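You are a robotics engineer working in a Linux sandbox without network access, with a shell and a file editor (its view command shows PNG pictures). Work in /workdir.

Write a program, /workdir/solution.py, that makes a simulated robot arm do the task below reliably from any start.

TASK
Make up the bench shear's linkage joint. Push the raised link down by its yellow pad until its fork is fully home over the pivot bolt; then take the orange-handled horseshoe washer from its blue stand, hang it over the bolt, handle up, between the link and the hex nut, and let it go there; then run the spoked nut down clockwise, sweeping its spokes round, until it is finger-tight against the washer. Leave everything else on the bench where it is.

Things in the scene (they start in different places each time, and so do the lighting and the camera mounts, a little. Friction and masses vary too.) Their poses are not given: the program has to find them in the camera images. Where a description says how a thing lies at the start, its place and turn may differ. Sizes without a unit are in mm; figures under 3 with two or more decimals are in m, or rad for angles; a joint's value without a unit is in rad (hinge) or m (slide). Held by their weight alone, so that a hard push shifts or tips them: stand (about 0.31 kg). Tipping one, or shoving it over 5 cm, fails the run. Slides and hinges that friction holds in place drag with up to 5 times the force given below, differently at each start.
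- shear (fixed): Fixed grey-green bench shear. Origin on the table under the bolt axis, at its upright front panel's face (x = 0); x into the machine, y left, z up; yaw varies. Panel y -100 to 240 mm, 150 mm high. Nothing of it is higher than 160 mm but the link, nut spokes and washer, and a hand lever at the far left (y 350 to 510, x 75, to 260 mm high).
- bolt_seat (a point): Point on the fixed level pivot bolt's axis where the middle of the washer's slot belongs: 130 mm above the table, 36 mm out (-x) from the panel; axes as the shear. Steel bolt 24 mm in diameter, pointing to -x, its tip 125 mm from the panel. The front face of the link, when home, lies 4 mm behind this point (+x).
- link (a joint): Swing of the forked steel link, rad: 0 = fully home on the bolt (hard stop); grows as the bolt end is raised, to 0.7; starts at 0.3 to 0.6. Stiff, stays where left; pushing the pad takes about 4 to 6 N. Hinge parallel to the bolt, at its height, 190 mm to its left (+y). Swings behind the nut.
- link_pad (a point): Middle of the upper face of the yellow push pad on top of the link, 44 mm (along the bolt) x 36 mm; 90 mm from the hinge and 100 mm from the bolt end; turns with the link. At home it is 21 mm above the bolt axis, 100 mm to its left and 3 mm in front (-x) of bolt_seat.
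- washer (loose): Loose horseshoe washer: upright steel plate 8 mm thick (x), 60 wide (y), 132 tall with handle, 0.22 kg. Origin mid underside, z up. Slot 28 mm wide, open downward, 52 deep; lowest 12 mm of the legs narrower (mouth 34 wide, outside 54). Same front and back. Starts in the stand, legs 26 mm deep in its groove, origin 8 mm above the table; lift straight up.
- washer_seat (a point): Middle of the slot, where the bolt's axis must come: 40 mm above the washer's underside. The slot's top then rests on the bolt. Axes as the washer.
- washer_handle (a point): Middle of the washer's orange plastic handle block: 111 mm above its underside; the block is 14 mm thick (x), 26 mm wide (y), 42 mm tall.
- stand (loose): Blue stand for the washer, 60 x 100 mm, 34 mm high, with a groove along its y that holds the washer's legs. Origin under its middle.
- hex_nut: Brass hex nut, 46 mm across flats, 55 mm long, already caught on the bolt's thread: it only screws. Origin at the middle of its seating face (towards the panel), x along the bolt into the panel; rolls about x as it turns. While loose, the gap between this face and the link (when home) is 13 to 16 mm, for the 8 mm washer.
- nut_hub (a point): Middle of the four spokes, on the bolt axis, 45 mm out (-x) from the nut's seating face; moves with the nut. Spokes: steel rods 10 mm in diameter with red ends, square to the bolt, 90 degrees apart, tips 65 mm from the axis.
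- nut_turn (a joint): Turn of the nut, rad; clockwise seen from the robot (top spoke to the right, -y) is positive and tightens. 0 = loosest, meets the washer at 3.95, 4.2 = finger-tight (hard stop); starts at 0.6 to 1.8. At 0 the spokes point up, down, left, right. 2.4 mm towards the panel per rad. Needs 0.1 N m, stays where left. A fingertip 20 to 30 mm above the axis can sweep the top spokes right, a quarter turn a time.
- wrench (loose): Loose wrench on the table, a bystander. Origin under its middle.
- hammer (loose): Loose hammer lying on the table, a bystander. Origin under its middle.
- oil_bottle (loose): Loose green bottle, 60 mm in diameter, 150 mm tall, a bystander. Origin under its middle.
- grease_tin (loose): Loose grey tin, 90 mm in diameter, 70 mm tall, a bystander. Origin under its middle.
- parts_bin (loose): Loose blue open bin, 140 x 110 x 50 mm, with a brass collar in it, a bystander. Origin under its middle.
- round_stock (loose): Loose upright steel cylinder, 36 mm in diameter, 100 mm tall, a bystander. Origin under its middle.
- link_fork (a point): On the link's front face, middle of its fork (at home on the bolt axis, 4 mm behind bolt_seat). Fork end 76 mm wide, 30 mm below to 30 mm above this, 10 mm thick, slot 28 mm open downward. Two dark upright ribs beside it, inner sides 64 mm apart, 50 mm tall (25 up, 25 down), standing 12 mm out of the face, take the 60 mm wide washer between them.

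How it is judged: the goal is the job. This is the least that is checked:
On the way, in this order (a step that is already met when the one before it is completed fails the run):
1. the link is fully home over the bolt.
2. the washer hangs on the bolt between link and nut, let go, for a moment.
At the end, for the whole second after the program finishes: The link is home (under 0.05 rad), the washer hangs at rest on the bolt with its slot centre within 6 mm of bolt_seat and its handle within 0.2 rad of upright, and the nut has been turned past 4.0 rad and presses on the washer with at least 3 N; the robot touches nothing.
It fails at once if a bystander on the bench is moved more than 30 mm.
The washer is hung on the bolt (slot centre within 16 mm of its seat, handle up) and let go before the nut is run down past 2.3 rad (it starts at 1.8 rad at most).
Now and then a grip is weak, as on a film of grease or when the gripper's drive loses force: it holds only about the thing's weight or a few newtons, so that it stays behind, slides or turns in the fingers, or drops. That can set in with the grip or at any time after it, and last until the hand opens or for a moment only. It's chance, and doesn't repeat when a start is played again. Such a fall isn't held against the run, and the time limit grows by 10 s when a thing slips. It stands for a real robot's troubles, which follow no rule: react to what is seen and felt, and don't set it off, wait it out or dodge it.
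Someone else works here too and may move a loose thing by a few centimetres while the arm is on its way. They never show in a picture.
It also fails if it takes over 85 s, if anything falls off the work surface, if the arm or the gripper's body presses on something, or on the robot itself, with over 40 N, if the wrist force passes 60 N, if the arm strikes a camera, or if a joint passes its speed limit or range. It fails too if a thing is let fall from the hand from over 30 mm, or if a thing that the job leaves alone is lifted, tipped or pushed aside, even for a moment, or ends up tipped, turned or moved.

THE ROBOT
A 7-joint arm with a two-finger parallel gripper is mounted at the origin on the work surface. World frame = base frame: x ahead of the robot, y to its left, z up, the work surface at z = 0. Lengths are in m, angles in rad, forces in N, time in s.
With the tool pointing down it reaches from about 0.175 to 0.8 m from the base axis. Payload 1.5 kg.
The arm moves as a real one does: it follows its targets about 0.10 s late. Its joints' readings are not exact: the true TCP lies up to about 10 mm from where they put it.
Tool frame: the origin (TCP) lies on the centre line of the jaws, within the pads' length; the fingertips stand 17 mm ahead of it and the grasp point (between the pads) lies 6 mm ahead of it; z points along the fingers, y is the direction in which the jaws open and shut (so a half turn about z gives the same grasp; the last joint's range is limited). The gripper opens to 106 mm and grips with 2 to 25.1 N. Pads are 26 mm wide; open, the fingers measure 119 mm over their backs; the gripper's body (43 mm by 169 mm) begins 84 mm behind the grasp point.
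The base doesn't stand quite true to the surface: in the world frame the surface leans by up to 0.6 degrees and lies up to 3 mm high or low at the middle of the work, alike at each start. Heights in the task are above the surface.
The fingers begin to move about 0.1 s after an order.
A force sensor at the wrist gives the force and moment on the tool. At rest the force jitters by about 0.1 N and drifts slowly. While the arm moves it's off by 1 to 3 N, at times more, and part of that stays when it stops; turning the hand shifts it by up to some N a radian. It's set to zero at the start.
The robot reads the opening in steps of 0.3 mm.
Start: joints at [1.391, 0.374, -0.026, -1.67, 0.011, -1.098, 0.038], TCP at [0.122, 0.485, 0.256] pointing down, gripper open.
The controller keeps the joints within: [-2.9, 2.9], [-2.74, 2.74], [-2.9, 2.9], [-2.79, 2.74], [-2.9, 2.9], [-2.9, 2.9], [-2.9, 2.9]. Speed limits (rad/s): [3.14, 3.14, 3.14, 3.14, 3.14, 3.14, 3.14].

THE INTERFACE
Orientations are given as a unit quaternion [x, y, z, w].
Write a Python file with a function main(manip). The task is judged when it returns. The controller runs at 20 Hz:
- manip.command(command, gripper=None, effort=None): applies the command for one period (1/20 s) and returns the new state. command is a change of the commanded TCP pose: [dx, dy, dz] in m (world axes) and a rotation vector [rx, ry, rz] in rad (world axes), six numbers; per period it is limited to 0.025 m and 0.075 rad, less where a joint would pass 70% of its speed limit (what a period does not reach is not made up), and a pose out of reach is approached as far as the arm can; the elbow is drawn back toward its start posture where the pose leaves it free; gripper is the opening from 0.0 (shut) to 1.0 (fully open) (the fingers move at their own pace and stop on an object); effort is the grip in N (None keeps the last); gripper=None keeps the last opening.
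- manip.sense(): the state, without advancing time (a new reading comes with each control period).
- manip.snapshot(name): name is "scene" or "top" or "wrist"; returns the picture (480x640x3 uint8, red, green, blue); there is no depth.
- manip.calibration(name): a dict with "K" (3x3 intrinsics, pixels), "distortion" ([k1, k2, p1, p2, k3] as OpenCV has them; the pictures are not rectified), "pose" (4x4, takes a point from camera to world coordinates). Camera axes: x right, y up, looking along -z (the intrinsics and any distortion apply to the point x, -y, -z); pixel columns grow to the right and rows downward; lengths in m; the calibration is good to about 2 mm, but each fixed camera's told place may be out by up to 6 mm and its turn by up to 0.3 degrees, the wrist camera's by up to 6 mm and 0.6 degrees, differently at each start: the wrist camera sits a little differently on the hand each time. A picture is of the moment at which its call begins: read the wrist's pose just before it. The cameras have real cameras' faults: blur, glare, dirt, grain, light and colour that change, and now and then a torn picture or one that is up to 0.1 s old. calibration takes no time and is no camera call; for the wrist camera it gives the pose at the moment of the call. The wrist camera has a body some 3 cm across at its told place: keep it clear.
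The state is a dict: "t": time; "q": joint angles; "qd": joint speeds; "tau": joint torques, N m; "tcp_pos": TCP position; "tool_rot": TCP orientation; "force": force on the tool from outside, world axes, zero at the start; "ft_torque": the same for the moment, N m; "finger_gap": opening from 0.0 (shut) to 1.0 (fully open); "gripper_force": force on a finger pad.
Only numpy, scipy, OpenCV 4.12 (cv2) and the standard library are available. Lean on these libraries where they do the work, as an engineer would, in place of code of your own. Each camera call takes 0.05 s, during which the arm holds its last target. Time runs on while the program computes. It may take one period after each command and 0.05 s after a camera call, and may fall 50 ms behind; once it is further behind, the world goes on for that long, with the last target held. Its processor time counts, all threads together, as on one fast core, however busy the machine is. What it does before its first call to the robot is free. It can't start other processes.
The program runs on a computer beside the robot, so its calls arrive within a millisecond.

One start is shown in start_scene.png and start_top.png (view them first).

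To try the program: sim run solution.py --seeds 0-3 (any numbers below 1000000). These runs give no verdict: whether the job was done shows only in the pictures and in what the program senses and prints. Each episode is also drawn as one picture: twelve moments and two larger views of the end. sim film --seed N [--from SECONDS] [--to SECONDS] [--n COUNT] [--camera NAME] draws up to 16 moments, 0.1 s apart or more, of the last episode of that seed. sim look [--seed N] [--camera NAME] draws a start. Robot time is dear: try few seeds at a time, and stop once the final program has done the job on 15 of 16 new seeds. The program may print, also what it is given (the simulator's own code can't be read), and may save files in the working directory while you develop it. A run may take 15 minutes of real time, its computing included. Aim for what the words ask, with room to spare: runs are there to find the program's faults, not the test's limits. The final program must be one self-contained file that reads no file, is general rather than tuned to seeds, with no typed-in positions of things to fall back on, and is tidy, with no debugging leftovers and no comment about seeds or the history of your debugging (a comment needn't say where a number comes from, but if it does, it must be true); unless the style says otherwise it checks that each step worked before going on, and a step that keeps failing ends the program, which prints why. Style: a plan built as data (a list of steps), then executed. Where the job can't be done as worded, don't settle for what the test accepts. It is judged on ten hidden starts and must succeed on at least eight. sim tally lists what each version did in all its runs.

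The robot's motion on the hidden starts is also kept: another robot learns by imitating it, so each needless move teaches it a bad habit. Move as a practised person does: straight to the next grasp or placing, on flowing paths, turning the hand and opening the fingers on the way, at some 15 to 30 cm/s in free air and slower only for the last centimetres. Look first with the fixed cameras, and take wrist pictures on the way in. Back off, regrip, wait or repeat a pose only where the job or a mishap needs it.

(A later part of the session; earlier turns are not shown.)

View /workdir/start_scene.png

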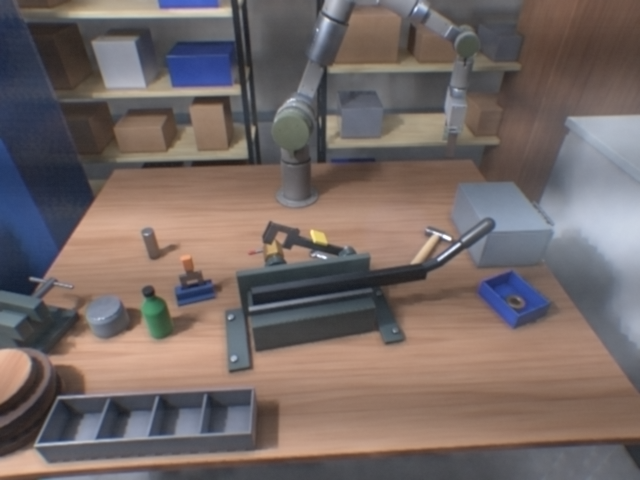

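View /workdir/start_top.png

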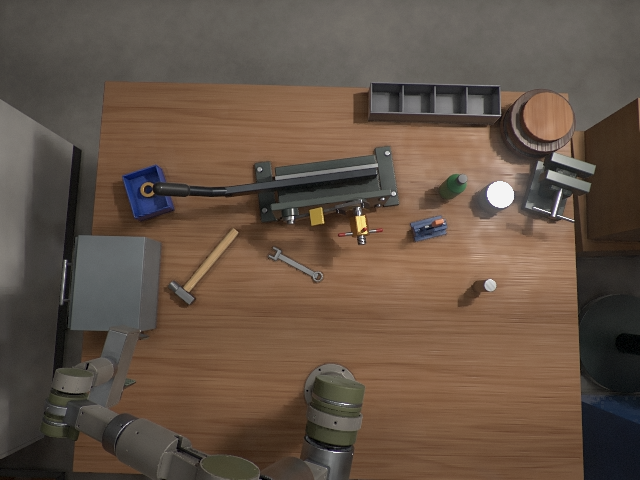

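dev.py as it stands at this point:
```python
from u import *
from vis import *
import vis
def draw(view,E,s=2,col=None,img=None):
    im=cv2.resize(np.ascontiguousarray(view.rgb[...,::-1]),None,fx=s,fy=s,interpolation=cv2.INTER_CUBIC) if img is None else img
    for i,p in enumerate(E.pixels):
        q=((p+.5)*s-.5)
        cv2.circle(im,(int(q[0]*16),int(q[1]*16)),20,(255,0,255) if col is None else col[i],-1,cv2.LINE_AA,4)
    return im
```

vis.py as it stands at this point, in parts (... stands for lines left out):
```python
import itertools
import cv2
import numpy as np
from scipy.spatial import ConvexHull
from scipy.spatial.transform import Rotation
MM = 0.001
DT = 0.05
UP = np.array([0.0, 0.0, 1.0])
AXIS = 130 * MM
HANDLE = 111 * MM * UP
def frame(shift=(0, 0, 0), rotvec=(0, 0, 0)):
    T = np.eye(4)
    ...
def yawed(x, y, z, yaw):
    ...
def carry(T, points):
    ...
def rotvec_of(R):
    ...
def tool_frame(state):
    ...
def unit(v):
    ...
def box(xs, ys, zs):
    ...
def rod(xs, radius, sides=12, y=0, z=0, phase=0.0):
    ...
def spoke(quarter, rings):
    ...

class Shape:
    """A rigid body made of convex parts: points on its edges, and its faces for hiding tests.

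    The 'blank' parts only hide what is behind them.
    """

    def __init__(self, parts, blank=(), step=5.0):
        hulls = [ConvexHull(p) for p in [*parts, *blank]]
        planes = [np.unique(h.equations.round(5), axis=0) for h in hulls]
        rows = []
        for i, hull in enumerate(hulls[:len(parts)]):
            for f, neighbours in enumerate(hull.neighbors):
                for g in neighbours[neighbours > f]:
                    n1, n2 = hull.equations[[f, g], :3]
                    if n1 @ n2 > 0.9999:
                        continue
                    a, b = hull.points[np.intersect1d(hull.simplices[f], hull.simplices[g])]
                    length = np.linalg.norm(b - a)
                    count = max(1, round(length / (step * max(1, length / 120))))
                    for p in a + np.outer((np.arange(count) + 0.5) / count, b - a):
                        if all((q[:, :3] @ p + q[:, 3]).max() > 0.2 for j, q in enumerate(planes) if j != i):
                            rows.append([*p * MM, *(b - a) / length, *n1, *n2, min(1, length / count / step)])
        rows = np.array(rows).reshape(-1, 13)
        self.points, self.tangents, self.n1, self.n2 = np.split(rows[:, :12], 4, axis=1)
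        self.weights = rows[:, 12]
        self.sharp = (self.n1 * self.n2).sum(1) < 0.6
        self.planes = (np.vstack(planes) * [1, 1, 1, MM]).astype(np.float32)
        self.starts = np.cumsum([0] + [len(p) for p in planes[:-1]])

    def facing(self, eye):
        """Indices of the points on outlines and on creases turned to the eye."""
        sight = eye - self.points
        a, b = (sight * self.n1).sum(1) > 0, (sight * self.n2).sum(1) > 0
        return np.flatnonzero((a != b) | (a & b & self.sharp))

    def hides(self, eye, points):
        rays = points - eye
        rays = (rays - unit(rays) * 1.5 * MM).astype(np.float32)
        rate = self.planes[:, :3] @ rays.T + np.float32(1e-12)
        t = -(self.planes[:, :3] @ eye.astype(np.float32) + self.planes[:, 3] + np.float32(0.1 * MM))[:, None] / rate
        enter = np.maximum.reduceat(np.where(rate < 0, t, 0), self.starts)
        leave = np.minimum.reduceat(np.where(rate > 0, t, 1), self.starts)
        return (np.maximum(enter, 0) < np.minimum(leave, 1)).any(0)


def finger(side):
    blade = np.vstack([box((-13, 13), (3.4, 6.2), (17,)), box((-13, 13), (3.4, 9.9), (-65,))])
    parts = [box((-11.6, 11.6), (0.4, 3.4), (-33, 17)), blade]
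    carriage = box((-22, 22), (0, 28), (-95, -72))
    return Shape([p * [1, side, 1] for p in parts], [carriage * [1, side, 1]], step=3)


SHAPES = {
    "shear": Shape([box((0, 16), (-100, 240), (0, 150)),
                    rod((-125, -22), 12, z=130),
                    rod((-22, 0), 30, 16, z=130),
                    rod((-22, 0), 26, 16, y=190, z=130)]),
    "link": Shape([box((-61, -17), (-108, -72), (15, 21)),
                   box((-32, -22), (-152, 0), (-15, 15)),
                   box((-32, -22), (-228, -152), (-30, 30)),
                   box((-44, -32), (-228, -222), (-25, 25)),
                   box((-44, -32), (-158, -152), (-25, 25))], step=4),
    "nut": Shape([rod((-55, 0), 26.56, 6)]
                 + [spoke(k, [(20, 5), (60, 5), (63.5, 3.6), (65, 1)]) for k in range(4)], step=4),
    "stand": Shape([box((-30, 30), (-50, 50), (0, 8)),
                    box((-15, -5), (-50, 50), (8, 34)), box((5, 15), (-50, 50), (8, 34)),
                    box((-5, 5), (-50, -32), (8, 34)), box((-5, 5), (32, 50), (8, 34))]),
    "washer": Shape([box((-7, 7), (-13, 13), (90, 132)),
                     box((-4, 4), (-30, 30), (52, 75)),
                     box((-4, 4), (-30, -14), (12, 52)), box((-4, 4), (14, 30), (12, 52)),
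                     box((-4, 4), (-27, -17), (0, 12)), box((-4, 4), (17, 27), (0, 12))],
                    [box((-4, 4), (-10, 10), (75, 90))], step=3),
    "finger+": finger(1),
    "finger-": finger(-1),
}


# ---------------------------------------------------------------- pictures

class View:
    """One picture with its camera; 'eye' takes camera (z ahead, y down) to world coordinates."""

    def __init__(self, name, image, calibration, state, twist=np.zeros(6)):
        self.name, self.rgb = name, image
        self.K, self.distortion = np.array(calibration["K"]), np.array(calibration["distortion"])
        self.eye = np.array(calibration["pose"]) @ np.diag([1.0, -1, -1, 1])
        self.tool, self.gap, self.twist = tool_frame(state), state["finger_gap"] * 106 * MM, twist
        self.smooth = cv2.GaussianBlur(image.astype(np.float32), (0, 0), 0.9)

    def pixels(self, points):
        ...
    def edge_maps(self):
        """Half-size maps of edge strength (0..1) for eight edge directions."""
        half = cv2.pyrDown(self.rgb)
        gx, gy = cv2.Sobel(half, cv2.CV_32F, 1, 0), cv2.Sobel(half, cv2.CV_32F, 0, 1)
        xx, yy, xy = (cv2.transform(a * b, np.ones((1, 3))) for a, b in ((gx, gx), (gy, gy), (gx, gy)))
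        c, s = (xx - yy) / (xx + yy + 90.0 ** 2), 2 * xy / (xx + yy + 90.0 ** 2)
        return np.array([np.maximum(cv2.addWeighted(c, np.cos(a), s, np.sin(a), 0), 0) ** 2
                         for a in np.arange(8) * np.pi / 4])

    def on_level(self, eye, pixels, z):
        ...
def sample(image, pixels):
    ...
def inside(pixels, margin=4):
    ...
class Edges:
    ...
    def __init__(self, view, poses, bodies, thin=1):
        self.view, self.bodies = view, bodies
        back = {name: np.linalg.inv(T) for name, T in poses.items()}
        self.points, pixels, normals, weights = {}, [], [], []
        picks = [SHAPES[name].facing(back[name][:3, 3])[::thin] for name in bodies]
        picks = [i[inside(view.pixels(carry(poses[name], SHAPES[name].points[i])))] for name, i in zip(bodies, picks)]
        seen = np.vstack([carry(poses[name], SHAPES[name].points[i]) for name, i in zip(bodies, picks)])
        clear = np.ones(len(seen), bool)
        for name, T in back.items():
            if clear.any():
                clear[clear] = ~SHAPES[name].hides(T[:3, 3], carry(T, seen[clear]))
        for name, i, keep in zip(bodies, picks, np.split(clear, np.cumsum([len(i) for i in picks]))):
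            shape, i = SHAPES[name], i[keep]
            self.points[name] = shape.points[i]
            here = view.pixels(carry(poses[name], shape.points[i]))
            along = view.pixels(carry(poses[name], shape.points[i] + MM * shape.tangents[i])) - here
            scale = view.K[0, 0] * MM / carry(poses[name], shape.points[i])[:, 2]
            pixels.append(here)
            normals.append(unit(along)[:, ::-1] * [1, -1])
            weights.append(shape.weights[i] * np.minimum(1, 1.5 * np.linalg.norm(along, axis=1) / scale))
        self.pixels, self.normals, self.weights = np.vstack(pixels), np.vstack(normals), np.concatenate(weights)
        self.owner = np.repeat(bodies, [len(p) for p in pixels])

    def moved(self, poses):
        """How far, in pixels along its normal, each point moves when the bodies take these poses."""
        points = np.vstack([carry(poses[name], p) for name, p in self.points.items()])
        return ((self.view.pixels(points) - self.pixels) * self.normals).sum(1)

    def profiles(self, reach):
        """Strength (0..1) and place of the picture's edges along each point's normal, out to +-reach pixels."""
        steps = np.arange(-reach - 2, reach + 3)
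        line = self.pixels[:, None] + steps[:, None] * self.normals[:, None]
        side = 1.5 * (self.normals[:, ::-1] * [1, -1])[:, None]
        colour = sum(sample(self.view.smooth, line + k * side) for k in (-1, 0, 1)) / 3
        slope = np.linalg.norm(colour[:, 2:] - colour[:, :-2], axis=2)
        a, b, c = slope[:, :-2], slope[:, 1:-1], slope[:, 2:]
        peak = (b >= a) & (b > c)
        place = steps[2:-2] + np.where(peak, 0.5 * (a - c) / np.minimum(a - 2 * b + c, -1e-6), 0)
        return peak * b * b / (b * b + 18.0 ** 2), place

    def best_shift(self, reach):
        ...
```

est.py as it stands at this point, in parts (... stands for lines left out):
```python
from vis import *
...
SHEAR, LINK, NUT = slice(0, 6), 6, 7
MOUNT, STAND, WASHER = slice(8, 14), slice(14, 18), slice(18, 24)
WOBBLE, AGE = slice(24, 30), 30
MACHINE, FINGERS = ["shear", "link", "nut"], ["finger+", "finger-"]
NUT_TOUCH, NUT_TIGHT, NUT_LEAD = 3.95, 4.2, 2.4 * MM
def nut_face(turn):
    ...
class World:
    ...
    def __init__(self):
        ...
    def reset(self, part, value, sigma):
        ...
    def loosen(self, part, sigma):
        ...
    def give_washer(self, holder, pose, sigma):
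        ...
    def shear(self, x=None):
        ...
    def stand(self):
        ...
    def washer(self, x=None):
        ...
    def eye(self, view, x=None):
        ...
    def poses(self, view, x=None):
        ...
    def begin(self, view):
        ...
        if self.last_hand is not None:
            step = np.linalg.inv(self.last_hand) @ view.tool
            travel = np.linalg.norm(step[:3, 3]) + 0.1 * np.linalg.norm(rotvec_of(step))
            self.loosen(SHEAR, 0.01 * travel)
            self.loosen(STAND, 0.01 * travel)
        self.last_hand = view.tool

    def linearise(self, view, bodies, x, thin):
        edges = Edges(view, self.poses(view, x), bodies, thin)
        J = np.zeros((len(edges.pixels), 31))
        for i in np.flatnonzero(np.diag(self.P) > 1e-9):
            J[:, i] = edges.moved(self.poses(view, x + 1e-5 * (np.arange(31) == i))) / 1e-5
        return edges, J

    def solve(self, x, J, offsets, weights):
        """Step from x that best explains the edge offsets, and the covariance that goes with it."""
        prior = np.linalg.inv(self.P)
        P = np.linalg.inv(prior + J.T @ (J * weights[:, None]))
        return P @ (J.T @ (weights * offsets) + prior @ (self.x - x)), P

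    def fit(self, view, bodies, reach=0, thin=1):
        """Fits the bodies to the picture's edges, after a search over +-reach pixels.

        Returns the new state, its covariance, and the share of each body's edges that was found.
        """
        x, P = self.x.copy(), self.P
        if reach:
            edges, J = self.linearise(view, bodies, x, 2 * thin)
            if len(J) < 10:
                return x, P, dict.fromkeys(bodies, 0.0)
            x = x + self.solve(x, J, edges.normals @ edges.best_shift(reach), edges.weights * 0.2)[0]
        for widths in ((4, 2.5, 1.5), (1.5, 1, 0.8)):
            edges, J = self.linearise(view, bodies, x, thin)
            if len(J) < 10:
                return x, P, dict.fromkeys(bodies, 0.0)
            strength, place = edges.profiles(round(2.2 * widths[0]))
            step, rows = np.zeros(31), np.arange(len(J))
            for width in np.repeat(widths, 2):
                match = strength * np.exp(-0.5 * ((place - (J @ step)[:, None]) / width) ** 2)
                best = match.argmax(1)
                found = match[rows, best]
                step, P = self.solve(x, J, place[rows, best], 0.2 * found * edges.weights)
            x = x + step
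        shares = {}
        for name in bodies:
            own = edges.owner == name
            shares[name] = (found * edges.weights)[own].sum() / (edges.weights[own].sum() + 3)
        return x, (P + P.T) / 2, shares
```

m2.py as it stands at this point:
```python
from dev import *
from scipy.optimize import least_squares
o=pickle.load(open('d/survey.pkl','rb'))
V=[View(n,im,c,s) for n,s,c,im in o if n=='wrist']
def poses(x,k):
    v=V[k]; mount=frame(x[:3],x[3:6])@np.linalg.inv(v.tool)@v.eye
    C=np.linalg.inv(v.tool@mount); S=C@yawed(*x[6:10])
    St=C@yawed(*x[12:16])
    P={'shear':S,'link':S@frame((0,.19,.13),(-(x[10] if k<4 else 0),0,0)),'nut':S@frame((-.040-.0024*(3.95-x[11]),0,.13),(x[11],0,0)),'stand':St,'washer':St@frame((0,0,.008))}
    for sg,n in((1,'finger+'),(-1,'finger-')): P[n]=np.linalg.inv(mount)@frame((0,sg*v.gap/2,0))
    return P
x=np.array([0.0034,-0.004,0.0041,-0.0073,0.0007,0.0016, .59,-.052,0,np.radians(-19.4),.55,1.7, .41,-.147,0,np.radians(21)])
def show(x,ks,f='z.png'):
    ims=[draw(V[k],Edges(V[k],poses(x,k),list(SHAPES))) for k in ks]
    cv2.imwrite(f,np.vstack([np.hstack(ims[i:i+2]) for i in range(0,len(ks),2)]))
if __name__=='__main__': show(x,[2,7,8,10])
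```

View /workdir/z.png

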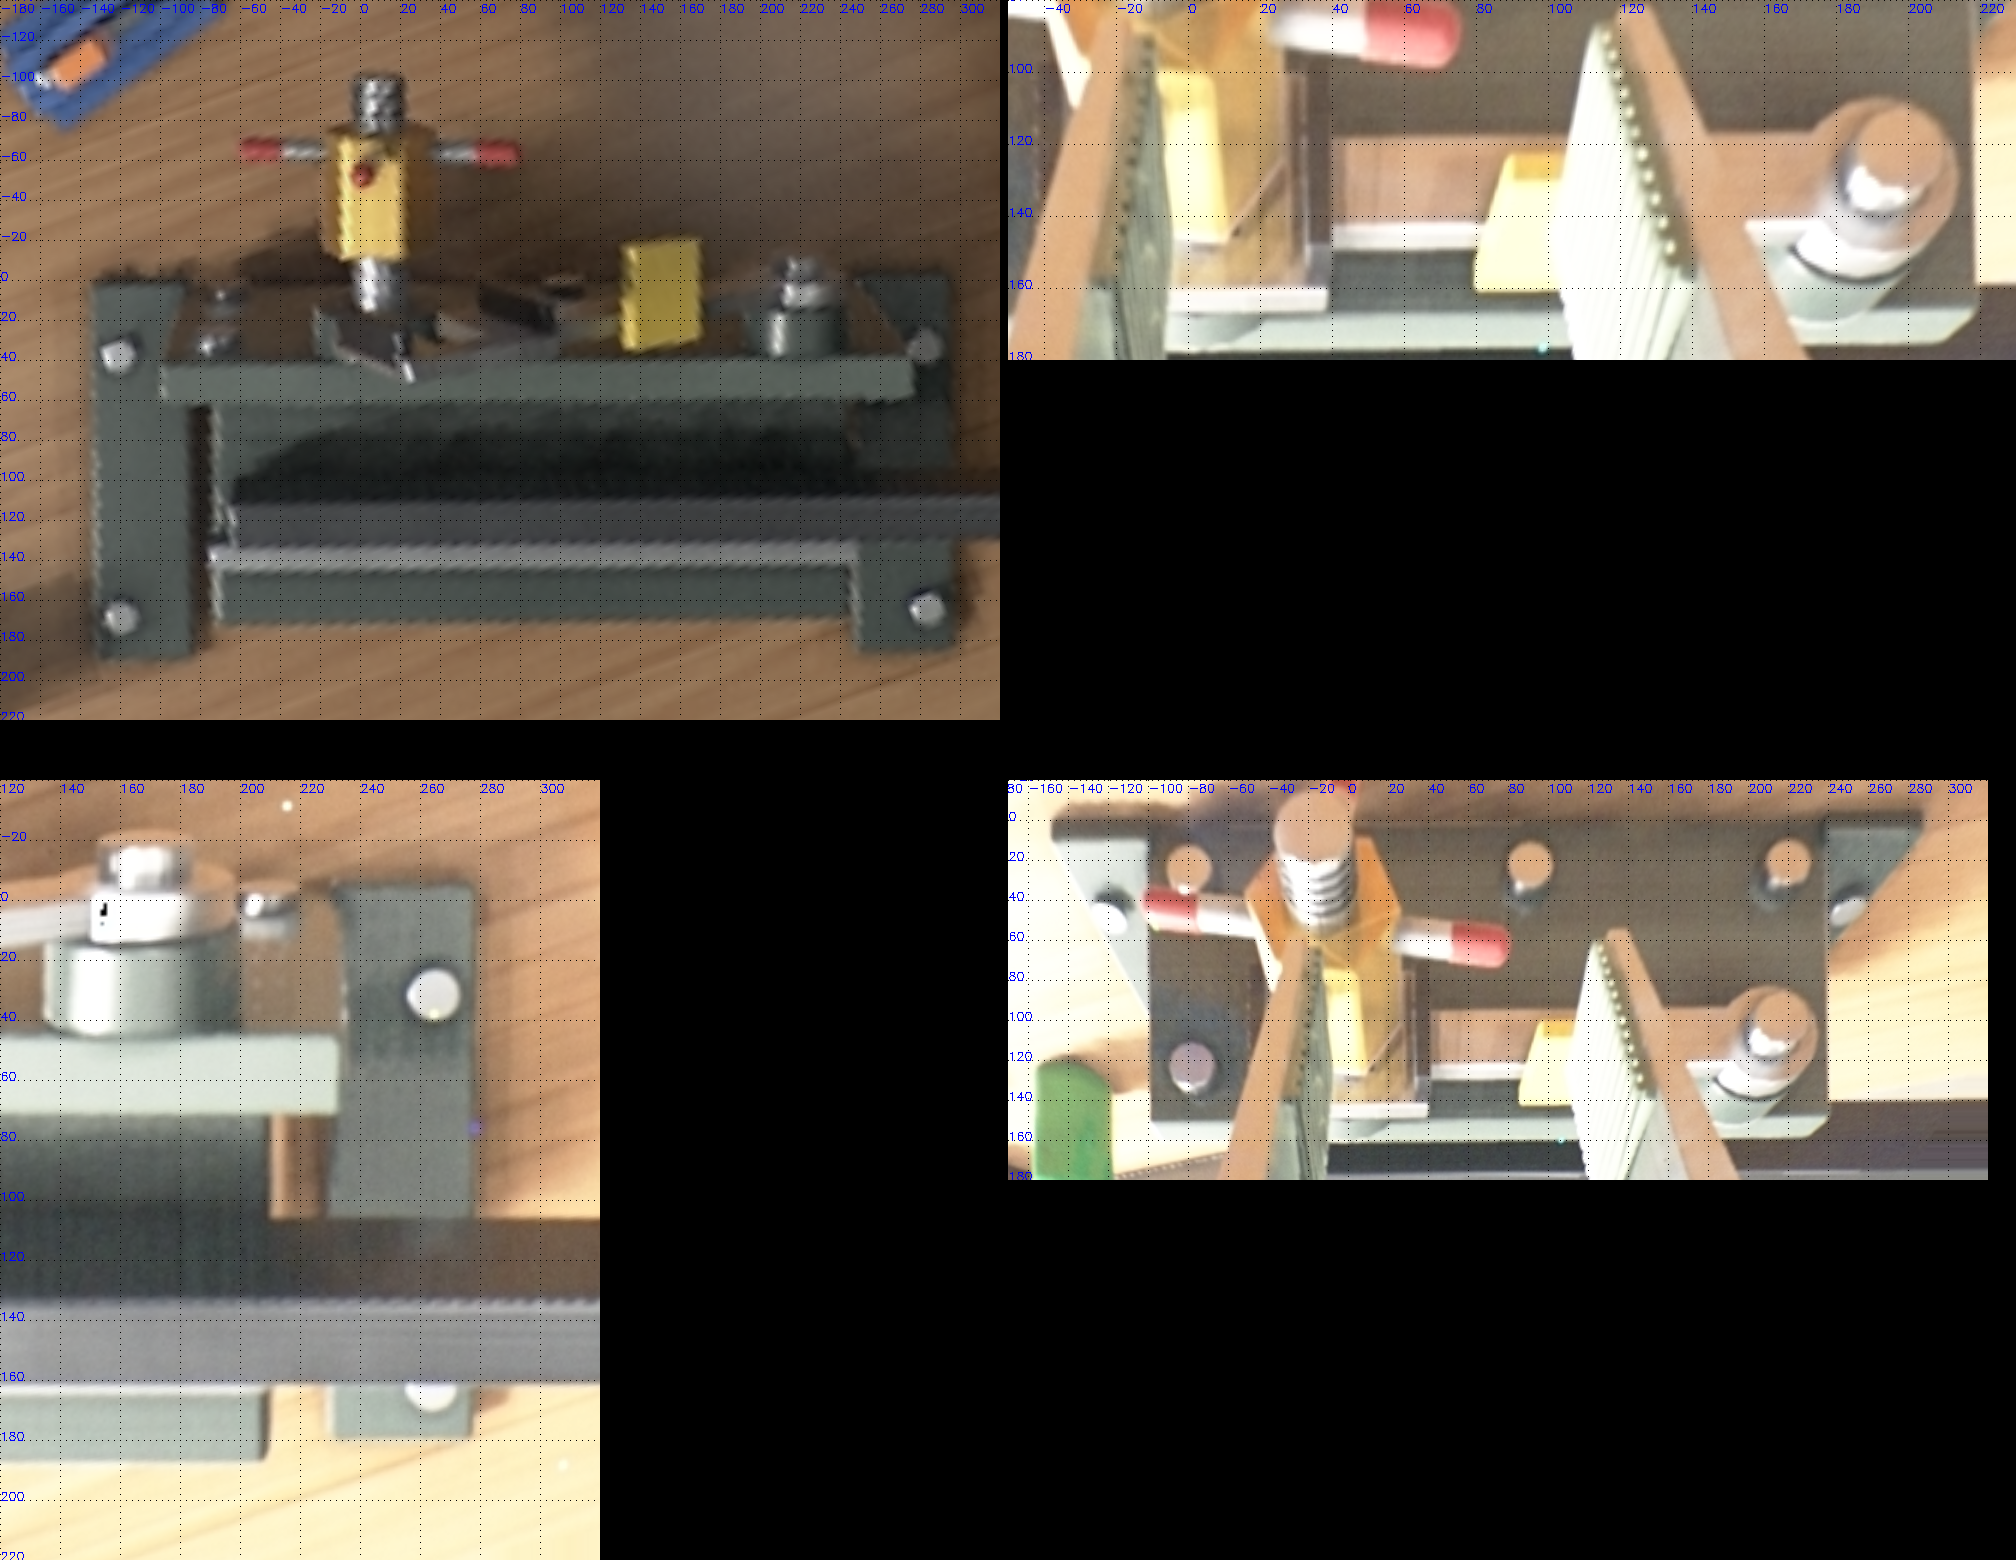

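```bash
cd /workdir; python3 - <<'E'
s=open('vis.py').read()
a=s.index('SHAPES = {');b=s.index('    "stand": Shape')
s=s[:a]+'''SHAPES = {
    "shear": Shape([box((0, 18), (-100, 240), (0, 150)),
                    box((0, 185), (-145, -95), (0, 12)), box((0, 185), (235, 285), (0, 12)),
                    rod((-125, -22), 12, z=130),
                    rod((-22, 0), 30, 16, z=130), rod((-22, 0), 22, 16, y=190, z=130)],
                   [box((18, 150), (-80, 220), (0, 70)), box((66, 84), (-60, 350), (70, 150))], step=6),
    "link": Shape([box((-61, -17), (-108, -72), (13, 21)),
                   box((-32, -22), (-152, 0), (-12, 12)), rod((-32, -22), 22, 16),
                   box((-32, -22), (-228, -152), (-30, 30)),
                   box((-44, -32), (-228, -222), (-25, 25)),
                   box((-44, -32), (-158, -152), (-25, 25))], step=4),
    "nut": Shape([rod((-55, 0), 26.56, 6)]
                 + [spoke(k, [(20, 5), (60, 5), (64, 3)]) for k in range(4)], step=4),
'''+s[b:]
s=s.replace("count = max(1, round(length / (step * max(1, length / 120))))","count = max(1, round(length / step))")
s=s.replace('''        rays = points - eye
''','''        rays = points - eye
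''')
s=s.replace('''        self.planes = (np''','''        corners = np.vstack([*parts, *blank]) * MM
        self.centre = (corners.min(0) + corners.max(0)) / 2
        self.radius = np.linalg.norm(corners - self.centre, axis=1).max()
        self.planes = (np''')
a=s.index('    def hides(');b=s.index('def finger(')
s=s[:a]+'''    def hides(self, eye, points):
        sight = unit(points - eye)
        near = np.sum((self.centre - eye) ** 2) - (sight @ (self.centre - eye)) ** 2 < self.radius ** 2
        rays = (points - eye - 1.5 * MM * sight)[near].astype(np.float32)
        rate = rays @ self.planes[:, :3].T + np.float32(1e-12)
        t = -(self.planes[:, :3] @ eye + self.planes[:, 3] + 0.1 * MM).astype(np.float32) / rate
        enter = np.maximum.reduceat(t * (rate < 0), self.starts, axis=1)
        leave = np.minimum.reduceat(np.where(rate > 0, t, 1), self.starts, axis=1)
        near[near] = (np.maximum(enter, 0) < np.minimum(leave, 1)).any(1)
        return near


'''+s[b:]
a=s.index('    def moved(');b=s.index('    def profiles(')
s=s[:a]+'''    def jacobian(self, rates):
        """Pixels along the normal per unit of each unknown, from the bodies' twists in the camera's frame."""
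        p, n = self.seen, self.normals * self.view.K[0, 0]
        pull = np.c_[n, -(n * p[:, :2]).sum(1) / p[:, 2]] / p[:, 2:]
        wrench = np.c_[pull, np.cross(p, pull)]
        return np.vstack([wrench[self.owner == name] @ rates[name] for name in self.bodies])

'''+s[b:]
s=s.replace("self.points, pixels, normals, weights = {}, [], [], []","pixels, normals, weights = [], [], []").replace("            self.points[name] = shape.points[i]\n","")
s=s.replace("        self.owner =","        self.seen = seen[clear]\n        self.owner =")
open('vis.py','w').write(s)
s=open('est.py').read()
a=s.index('    def linearise(');b=s.index('    def solve(')
s=s[:a]+'''    def rates(self, view, bodies):
        """Each body's twist in the camera's frame per unit of each unknown."""
        back = {name: np.linalg.inv(T) for name, T in self.poses(view).items()}
        rates = {name: np.zeros((6, 31)) for name in bodies}
        for i in range(31):
            poses = self.poses(view, self.x + 1e-6 * (np.arange(31) == i))
            for name in bodies:
                rates[name][:, i] = (poses[name] @ back[name])[(0, 1, 2, 2, 0, 1), (3, 3, 3, 1, 2, 0)] / 1e-6
        return rates

    def linearise(self, view, rates, x, thin):
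        edges = Edges(view, self.poses(view, x), list(rates), thin)
        return edges, edges.jacobian(rates)

'''+s[b:]
s=s.replace("x, P = self.x.copy(), self.P\n","x, P, rates = self.x.copy(), self.P, self.rates(view, bodies)\n").replace("self.linearise(view, bodies,","self.linearise(view, rates,")
open('est.py','w').write(s)
E
OMP_NUM_THREADS=1 python3 -m cProfile -s tottime m3.py | cut -c1-170| head -75
```

```text
0 {'finger+': 0.5, 'finger-': 0.32} 0.054
[ 0.59   -0.055  -0.     -0.3386 -0.     -0.      0.5     1.7   ] [-2.5013 -3.7196  0.191   1.5389  2.1336  6.3391] [ 0.41   -0.147  -0.      0.3665 -0.     -0.     -0.  
1 {'finger+': 0.4, 'finger-': 0.38} 0.023
1 {'shear': 0.37, 'link': 0.43, 'nut': 0.45} 0.06
[ 0.5754 -0.0681  0.0029 -0.3604 -0.0036  0.0089  0.5254  1.6209] [-2.9158 -4.0124  0.1975 -0.1646  5.6194  8.4264] [ 0.41   -0.147  -0.      0.3665 -0.     -0.     -0.  
2 {'finger+': 0.4, 'finger-': 0.13} 0.03
2 {'shear': 0.31, 'link': 0.33, 'nut': 0.49} 0.066
[ 0.5771 -0.0666  0.0033 -0.3589 -0.0034  0.0075  0.5276  1.6301] [-3.4012 -3.8896  0.1955  0.5541  7.6601  6.0454] [ 0.41   -0.147   0.      0.3665  0.      0.      0.  
3 {'finger+': 0.41, 'finger-': 0.15} 0.024
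3 {'shear': 0.32, 'link': 0.29, 'nut': 0.55} 0.045
[ 0.5774 -0.0658  0.0037 -0.3596 -0.0029  0.0078  0.528   1.635 ] [-3.4239 -3.8109  0.1754  1.2116  7.7412  5.903 ] [ 0.41   -0.147   0.      0.3665  0.      0.      0.  
4 {'finger+': 0.3, 'finger-': 0.13} 0.024
4 {'shear': 0.4, 'link': 0.37, 'nut': 0.47} 0.045
[ 0.5775 -0.0656  0.0035 -0.3594 -0.0027  0.0074 -0.0002  1.6383] [-3.4591 -3.7683  0.1609  1.5453  7.9359  5.8194] [ 0.41   -0.147   0.      0.3665  0.      0.      0.  
5 {'finger+': 0.4, 'finger-': 0.2} 0.025
5 {'shear': 0.36, 'link': 0.46, 'nut': 0.47} 0.048
[ 0.5776 -0.066   0.0035 -0.3595 -0.0018  0.0078 -0.0002  1.639 ] [-3.4659 -3.7603  0.164   1.645   7.8141  5.5574] [ 0.41   -0.147   0.      0.3665  0.      0.      0.  
6 {'finger+': 0.56, 'finger-': 0.16} 0.025
6 {'shear': 0.4, 'link': 0.57, 'nut': 0.47} 0.054
[ 0.5769 -0.0665  0.0021 -0.3599 -0.0006  0.0085 -0.0001  1.6394] [-3.4287 -3.7001  0.1783  2.3554  7.4809  5.4706] [ 0.41   -0.147   0.      0.3665  0.      0.      0.  
7 {'finger+': 0.46, 'finger-': 0.17} 0.027
7 {'shear': 0.31, 'link': 0.56, 'nut': 0.4} 0.051
[ 0.577  -0.0664  0.0014 -0.3598 -0.      0.0088 -0.      1.6392] [-3.4    -3.6698  0.177   2.6562  7.1196  5.4097] [ 0.41   -0.147   0.      0.3665 -0.     -0.     -0.  
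8 {'finger+': 0.33, 'finger-': 0.35} 0.026
8 {'shear': 0.33, 'link': 0.55, 'nut': 0.37} 0.059
8 {'stand': 0.49, 'washer': 0.37} 0.042
[ 0.5775 -0.0679 -0.0019 -0.3591 -0.0007  0.0106  0.0006  1.6431] [-3.3908 -3.714   0.1464  2.2507  6.9901  5.3467] [ 0.4057 -0.1501 -0.001   0.2789  0.0003 -0.0001 -0.  
9 {'finger+': 0.32, 'finger-': 0.36} 0.023
9 {'stand': 0.61, 'washer': 0.48} 0.037
[ 0.5774 -0.0679 -0.0019 -0.3592 -0.0008  0.0108  0.0006  1.6431] [-3.4087 -3.7378  0.1371  2.1985  6.9424  5.3276] [ 0.4052 -0.1472  0.0004  0.2789  0.0007 -0.0004 -0.  
10 {'finger+': 0.37, 'finger-': 0.38} 0.026
10 {'stand': 0.68, 'washer': 0.32} 0.045
[ 0.5774 -0.0679 -0.0019 -0.3593 -0.0009  0.0108  0.0006  1.6431] [-3.4107 -3.7729  0.1391  2.0281  6.7978  5.3361] [ 0.4054 -0.1468  0.0007  0.2773  0.0007 -0.0006 -0.  
11 {'finger+': 0.36, 'finger-': 0.38} 0.027
11 {'stand': 0.71, 'washer': 0.45} 0.047
[ 0.5774 -0.0679 -0.0019 -0.3593 -0.0009  0.0105  0.0006  1.6431] [-3.4359 -3.8346  0.1351  1.6628  6.9295  5.4188] [ 0.4054 -0.1479 -0.0007  0.277   0.0007 -0.0005  0.  
         824213 function calls (809216 primitive calls) in 4.595 seconds

   Ordered by: internal time

   ncalls  tottime  percall  cumtime  percall filename:lineno(function)
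       13    1.938    0.149    1.938    0.149 {imwrite}
    64/61    0.161    0.003    0.170    0.003 {built-in method _imp.create_dynamic}
      511    0.100    0.000    0.218    0.000 vis.py:101(hides)
       12    0.086    0.007    0.086    0.007 {resize}
        7    0.080    0.011    0.279    0.040 vis.py:69(__init__)
    21006    0.080    0.000    0.080    0.000 {method 'reduce' of 'numpy.ufunc' objects}
    21071    0.077    0.000    0.134    0.000 vis.py:83(<genexpr>)
     8548    0.076    0.000    0.076    0.000 {Rodrigues}
     1022    0.075    0.000    0.075    0.000 {method 'reduceat' of 'numpy.ufunc' objects}
      720    0.070    0.000    0.070    0.000 {method 'read' of '_io.BufferedReader' objects}
      363    0.065    0.000    0.065    0.000 {built-in method marshal.loads}
     2145    0.060    0.000    0.094    0.000 _linalg.py:557(inv)
       25    0.060    0.002    0.060    0.002 {GaussianBlur}
       12    0.049    0.004    0.188    0.016 dev.py:4(draw)
       73    0.049    0.001    0.439    0.006 vis.py:196(__init__)
      853    0.048    0.000    0.265    0.000 est.py:63(poses)
      690    0.046    0.000    0.073    0.000 vis.py:158(pixels)
     8548    0.036    0.000    0.162    0.000 vis.py:17(frame)
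       13    0.036    0.003    0.110    0.008 vis.py:238(best_shift)
       24    0.030    0.001    0.269    0.011 est.py:96(rates)
     8560    0.029    0.000    0.040    0.000 _twodim_base_impl.py:176(eye)
       49    0.028    0.001    0.028    0.001 {built-in method numpy.ascontiguousarray}
      297    0.028    0.000    0.030    0.000 shape_base.py:220(vstack)
     1665    0.028    0.000    0.028    0.000 vis.py:28(carry)
       24    0.026    0.001    0.908    0.038 est.py:116(fit)
     9255    0.025    0.000    0.025    0.000 {circle}
      301    0.024    0.000    0.073    0.000 est.py:110(solve)
     9548    0.024    0.000    0.024    0.000 {built-in method numpy.array}
      144    0.022    0.000    0.022    0.000 {remap}
       13    0.020    0.002    0.058    0.004 vis.py:169(edge_maps)
    64/26    0.020    0.000    0.599    0.023 {built-in method _imp.exec_dynamic}
       48    0.019    0.000    0.061    0.001 vis.py:226(profiles)
      239    0.017    0.000    0.017    0.000 {built-in method builtins.eval}
        2    0.017    0.008    0.017    0.008 shape_base.py:295(hstack)
```

```bash
cd /workdir; mkdir -p L; for s in $(seq 0 23); do for c in wrist top; do f=$(sim look --seed $s --camera $c | sed 's/picture: //'); cp $f L/${c}_$s.png; done; done; python3 -c "
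import cv2,numpy as np
I=[cv2.imread(f'L/wrist_{s}.png')[250:] for s in range(24)]
cv2.imwrite('z.png',np.vstack([np.hstack(I[i:i+3]) for i in range(0,24,3)]))"
```

View /workdir/z.png

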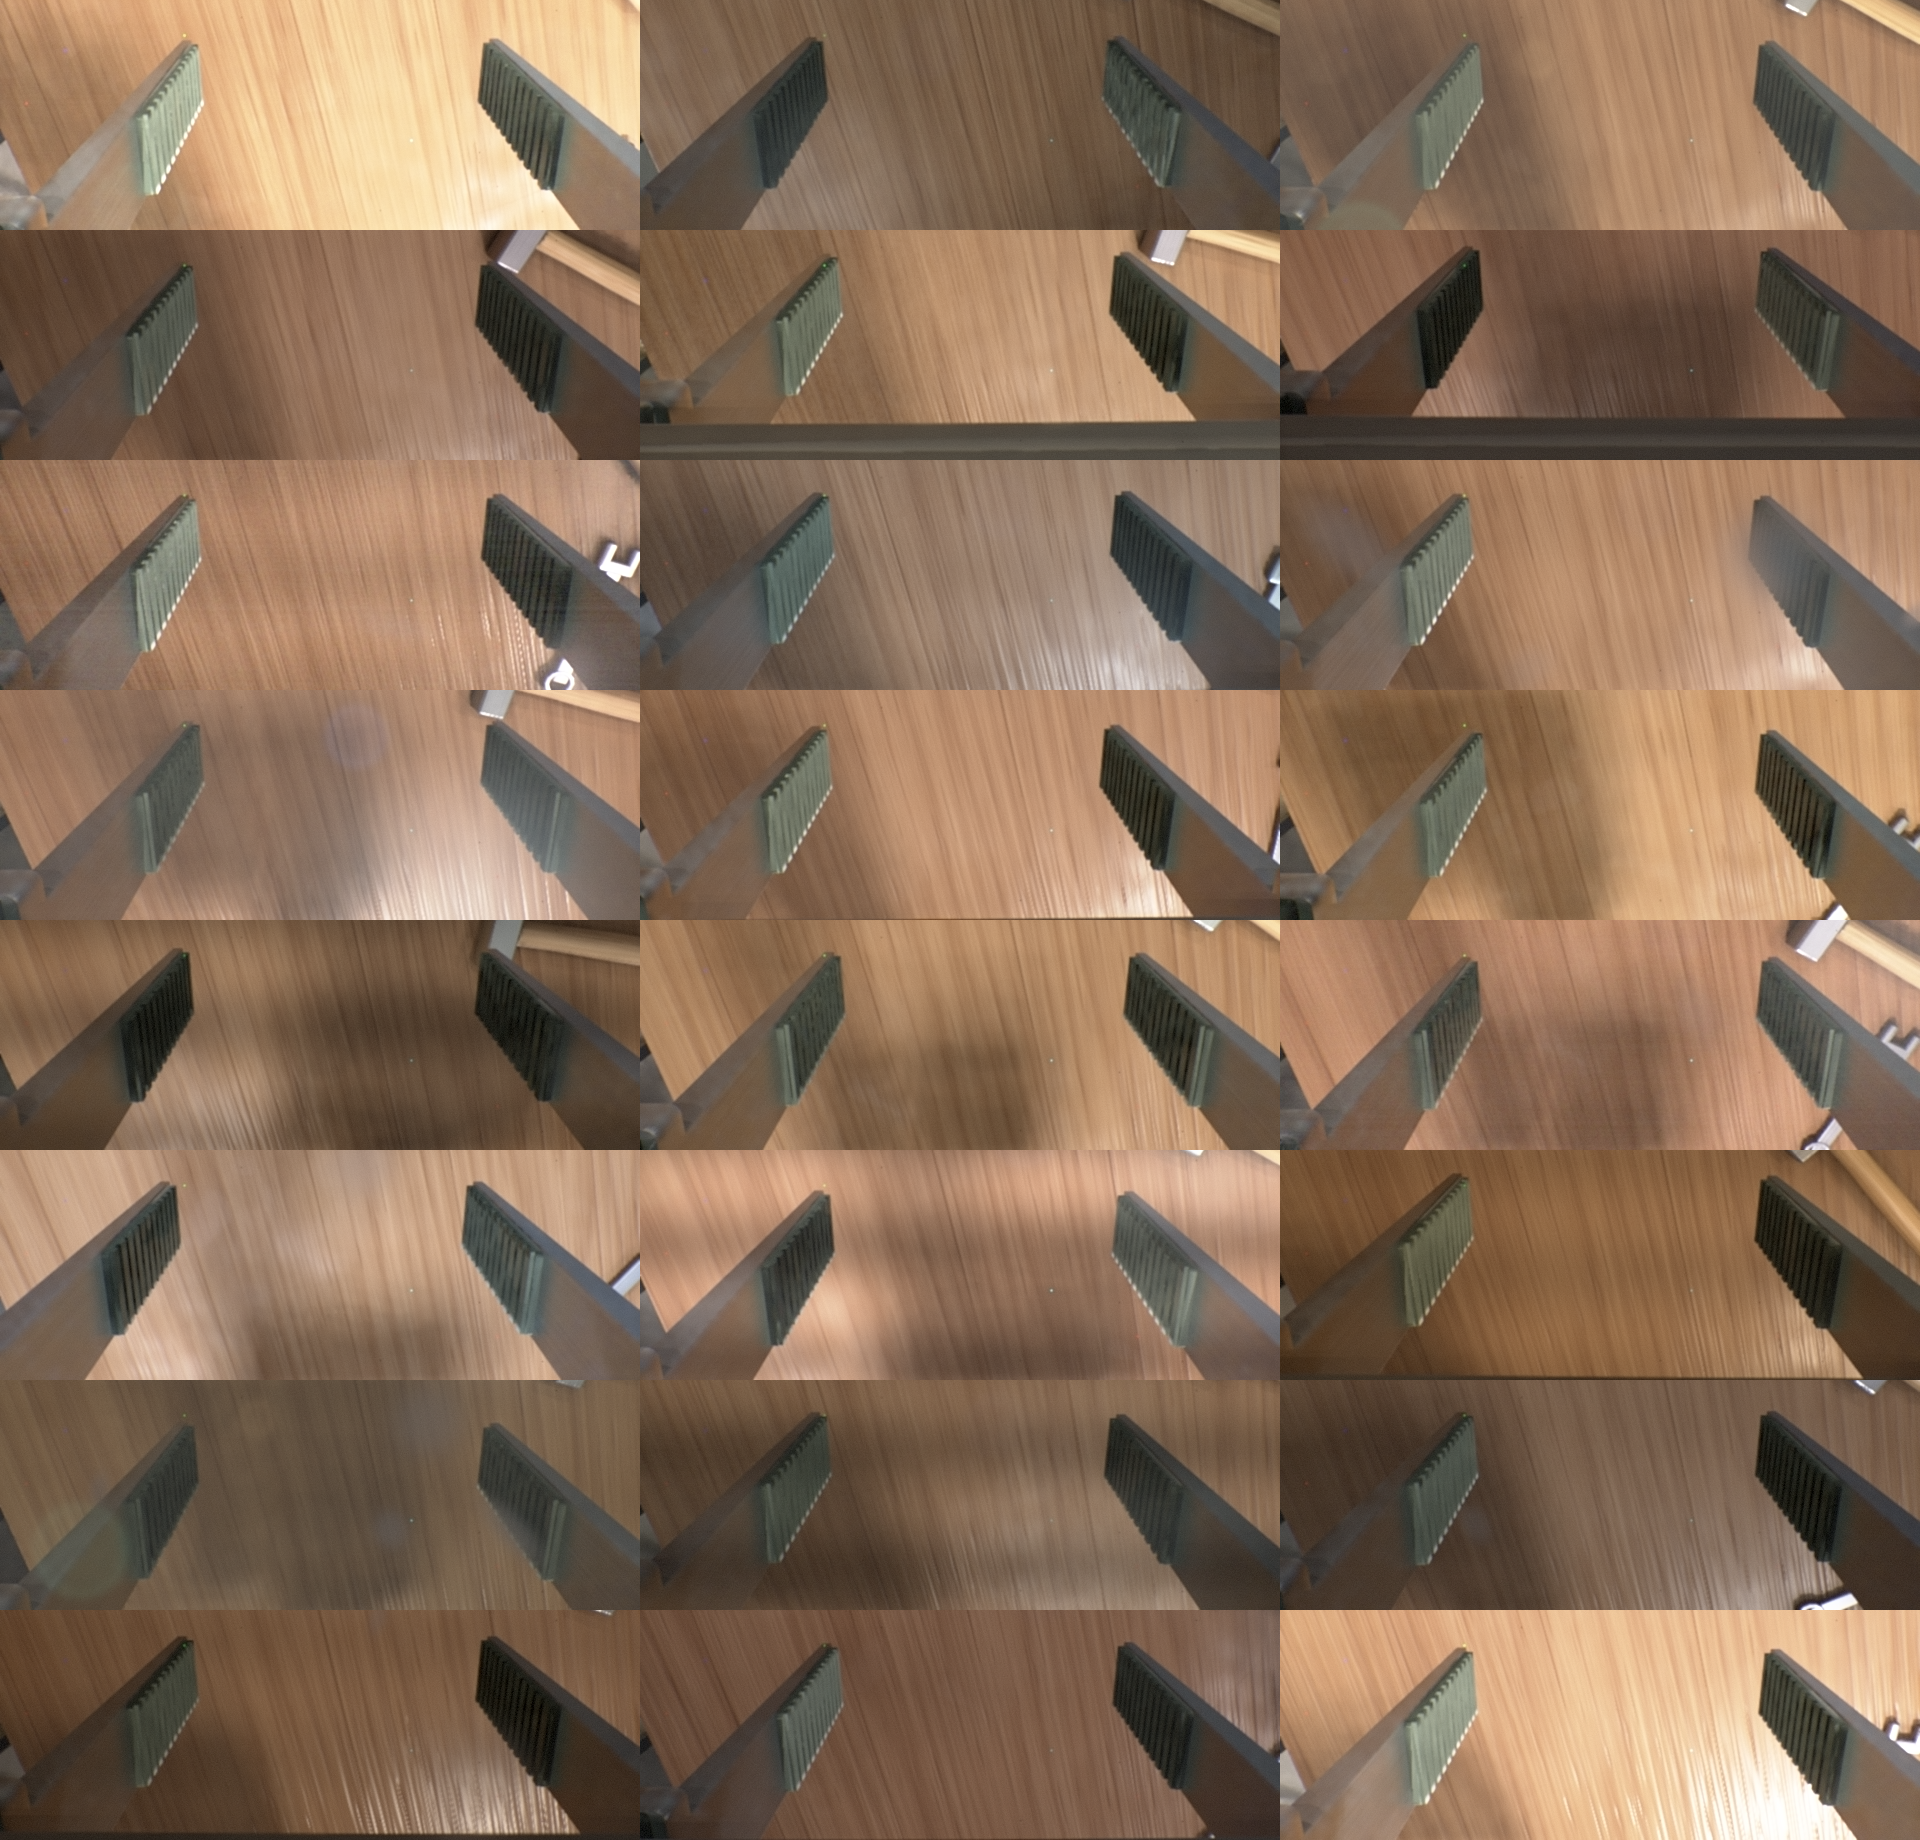

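```bash
cd /workdir; python3 - <<'E'
s=open('vis.py').read()
s=s.replace('''        self.smooth = cv2.GaussianBlur(image.astype(np.float32), (0, 0), 0.9)
''','''        self.tones = cv2.GaussianBlur(cv2.transform(cv2.LUT(image, LOGARITHM), OPPONENT), (5, 5), 0.9)
        grain = self.tones[2::8, ::8] - self.tones[:-2:8, ::8]
        self.faint = 0.03 + 2 * float(np.median(np.linalg.norm(grain, axis=2)))
''')
s=s.replace('''class View:''','''LOGARITHM = np.log(np.arange(256, dtype=np.float32) + 25)
OPPONENT = np.array([[0.25, 0.3, 0.2], [2.0, -2.0, 0.0], [0.0, 1.3, -1.3]])  # light, red-green, green-blue


class View:''')
s=s.replace("half = cv2.pyrDown(self.rgb)","half = cv2.pyrDown(self.tones)").replace("        c, s = (xx - yy) / (xx + yy + 90.0 ** 2), 2 * xy / (xx + yy + 90.0 ** 2)","        total = xx + yy + (5 * self.faint) ** 2\n        c, s = (xx - yy) / total, 2 * xy / total")
s=s.replace("self.view.smooth","self.view.tones").replace("18.0 ** 2","self.view.faint ** 2").replace("-1e-6), 0)","-1e-9), 0)")
s=s.replace("blank=(), step=5.0):","blank=(), step=5.0, creases=True):").replace("(self.n1 * self.n2).sum(1) < 0.6","creases & ((self.n1 * self.n2).sum(1) < 0.6)")
s=s.replace("side, 1]], step=3)","side, 1]], step=2, creases=False)")
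open('vis.py','w').write(s)
E
cat > m5.py <<'E'
from dev import *
from est import *
o=pickle.load(open('d/survey.pkl','rb'))
n,s,c,_=o[2]
V=[View(n,cv2.imread(f'L/wrist_{k}.png')[...,::-1].copy(),c,s) for k in range(24)]
X=[];S=[];A=[]
for k,v in enumerate(V):
    w=World();w.begin(v);w.x,w.P,sh=w.fit(v,FINGERS,28);X.append(w.x[8:14]*1000);S.append(list(sh.values()))
    print(k,X[-1],S[-1][0].round(2),S[-1][1].round(2),round(v.faint,3),np.sqrt(np.diag(w.P))[8:14]*1000)
    P=w.poses(v);row=[]
    for nm,sg in(('finger+',1),('finger-',-1)):
      for f,Y in ((lambda a,b:(b,0,a),np.arange(-25,25,.125)),(lambda a,b:(13,sg*b,a),np.arange(-10,20,.125))):
        a,b=np.meshgrid(np.arange(-70,35,.125),Y)
        row.append(sample(v.rgb[...,::-1].copy(),v.pixels(carry(P[nm],np.stack(np.broadcast_arrays(*f(a,b)),-1)*MM))))
    A.append(np.vstack(row))
print(np.mean(X,0),np.std(X,0),np.mean(S))
im=np.clip(np.mean(A,0)*1.6,0,255).astype(np.uint8)
im[::4,::80]=0
for y0 in (0,640):
    for y in (200-104,200,200+104,400+80,400+80+24,400+80+52): im[y0+y,::4]=(0,0,255)
im[::3,87*8]=(255,0,0)
cv2.imwrite('z.png',im)
E
python3 m5.py
```

View /workdir/z.png

```text
0 [-3.3345 -4.0767  1.9105  1.7828  3.9354  1.0562] 0.75 0.58 0.043 [0.7578 0.496  0.5017 3.7244 3.8404 3.3613]
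1 [ 2.8957 -3.0441  1.6771  2.156   2.1395  2.1769] 0.69 0.65 0.047 [0.7317 0.4347 0.5058 3.3397 3.6659 3.2753]
2 [-1.4064 -4.7397 -0.871   0.3689 -3.6169 -7.909 ] 0.74 0.55 0.041 [0.7568 0.4801 0.5991 3.5766 3.744  3.5535]
3 [-1.5038 -0.9084  3.564   1.1315  2.3714 -1.5158] 0.72 0.55 0.043 [0.7529 0.4733 0.5005 3.6979 3.8832 3.2998]
4 [-1.3137  1.7341 -2.9182  0.7565  2.0714  0.6426] 0.74 0.56 0.044 [0.7657 0.4867 0.5137 3.5821 3.9069 3.2027]
5 [-2.093   3.5219  0.3192 -1.9872 -2.0404 -3.5036] 0.75 0.72 0.046 [0.7383 0.4517 0.4671 3.4233 3.8275 3.0194]
6 [-2.9187 -1.8559  5.0233  1.5893  0.7605 -0.661 ] 0.67 0.63 0.054 [0.7491 0.4758 0.4894 3.6556 3.8721 3.2511]
7 [ 0.8397 -0.7901  2.5479  3.7162 -0.7736  0.0686] 0.78 0.62 0.043 [0.7236 0.4439 0.4723 3.3806 3.6972 3.12  ]
8 [ 1.5472 -2.3232  1.6308  0.8087 -3.2572 -6.9474] 0.63 0.62 0.042 [0.7332 0.4541 0.5498 3.4089 3.7218 3.281 ]
9 [-3.012  -1.8747  3.138  -3.6955 -1.5656 -1.2322] 0.73 0.63 0.042 [0.7466 0.4646 0.502  3.5877 3.8045 3.3246]
10 [ 2.1914 -3.2813 -2.694   0.2366  4.2892 -0.4265] 0.81 0.61 0.042 [0.7336 0.4572 0.5231 3.3711 3.6043 3.2999]
11 [-2.1452 -4.7299 -1.6376  0.6138 -4.4367 -6.964 ] 0.79 0.65 0.044 [0.742  0.4846 0.5809 3.5258 3.672  3.5192]
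12 [-0.5999  0.0044  5.6569  0.9021  2.0382 -0.0937] 0.67 0.69 0.048 [0.7258 0.4331 0.4408 3.4382 3.7756 3.1054]
13 [-3.3714 -2.3781  4.1837 -4.8949 -3.9128 -3.3837] 0.81 0.69 0.042 [0.7191 0.4569 0.4789 3.4765 3.7122 3.1333]
14 [-2.5725 -4.0106  1.9725 -2.8104  2.4733 -0.0722] 0.8 0.65 0.05 [0.7378 0.4697 0.4948 3.5609 3.7332 3.2793]
15 [ 4.1631 -0.2124  5.1206  5.4474  3.0722 -0.2392] 0.82 0.78 0.042 [0.7005 0.4073 0.4782 3.1807 3.5848 3.069 ]
16 [ 0.393  -4.5946  3.698   0.7577 -2.3543 -3.0959] 0.77 0.83 0.047 [0.714  0.4363 0.4798 3.3502 3.5894 3.2111]
17 [ 1.0415  2.1325  2.9017  0.1052 -1.6884  0.5757] 0.67 0.63 0.046 [0.7406 0.4478 0.6632 3.4253 3.7779 3.7008]
18 [-1.5469 -5.198   4.2565  0.3919 -1.6505 -3.3454] 0.75 0.64 0.043 [0.7481 0.4668 0.4946 3.618  3.7639 3.3836]
19 [ 2.1806 -2.8396  0.9107 -3.7507 -0.2246 -6.4778] 0.79 0.55 0.048 [0.7479 0.4607 0.5245 3.4769 3.7558 3.3384]
20 [-1.4197 -0.5396  3.2325  3.5743  1.3707 -1.4338] 0.7 0.54 0.046 [0.7481 0.4896 0.519  3.6834 3.9011 3.1893]
21 [-0.6265  0.3952  3.4727 -1.2525 -3.4123 -3.1415] 0.72 0.67 0.046 [0.736  0.4546 0.491  3.4846 3.7919 3.1566]
22 [-1.8321 -2.6745 -1.4852 -2.5426 -0.343  -1.7719] 0.77 0.62 0.046 [0.7536 0.4746 0.5286 3.549  3.7527 3.3503]
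23 [-1.1364 -2.9856  5.6954  3.2773 -2.9625 -5.6202] 0.78 0.68 0.042 [0.7229 0.4507 0.4621 3.4846 3.7283 3.1434]
[-0.6492 -1.8862  2.1378  0.2784 -0.3215 -2.2215] [2.0509 2.2763 2.507  2.514  2.6273 2.7772] 0.6921101987306856
```

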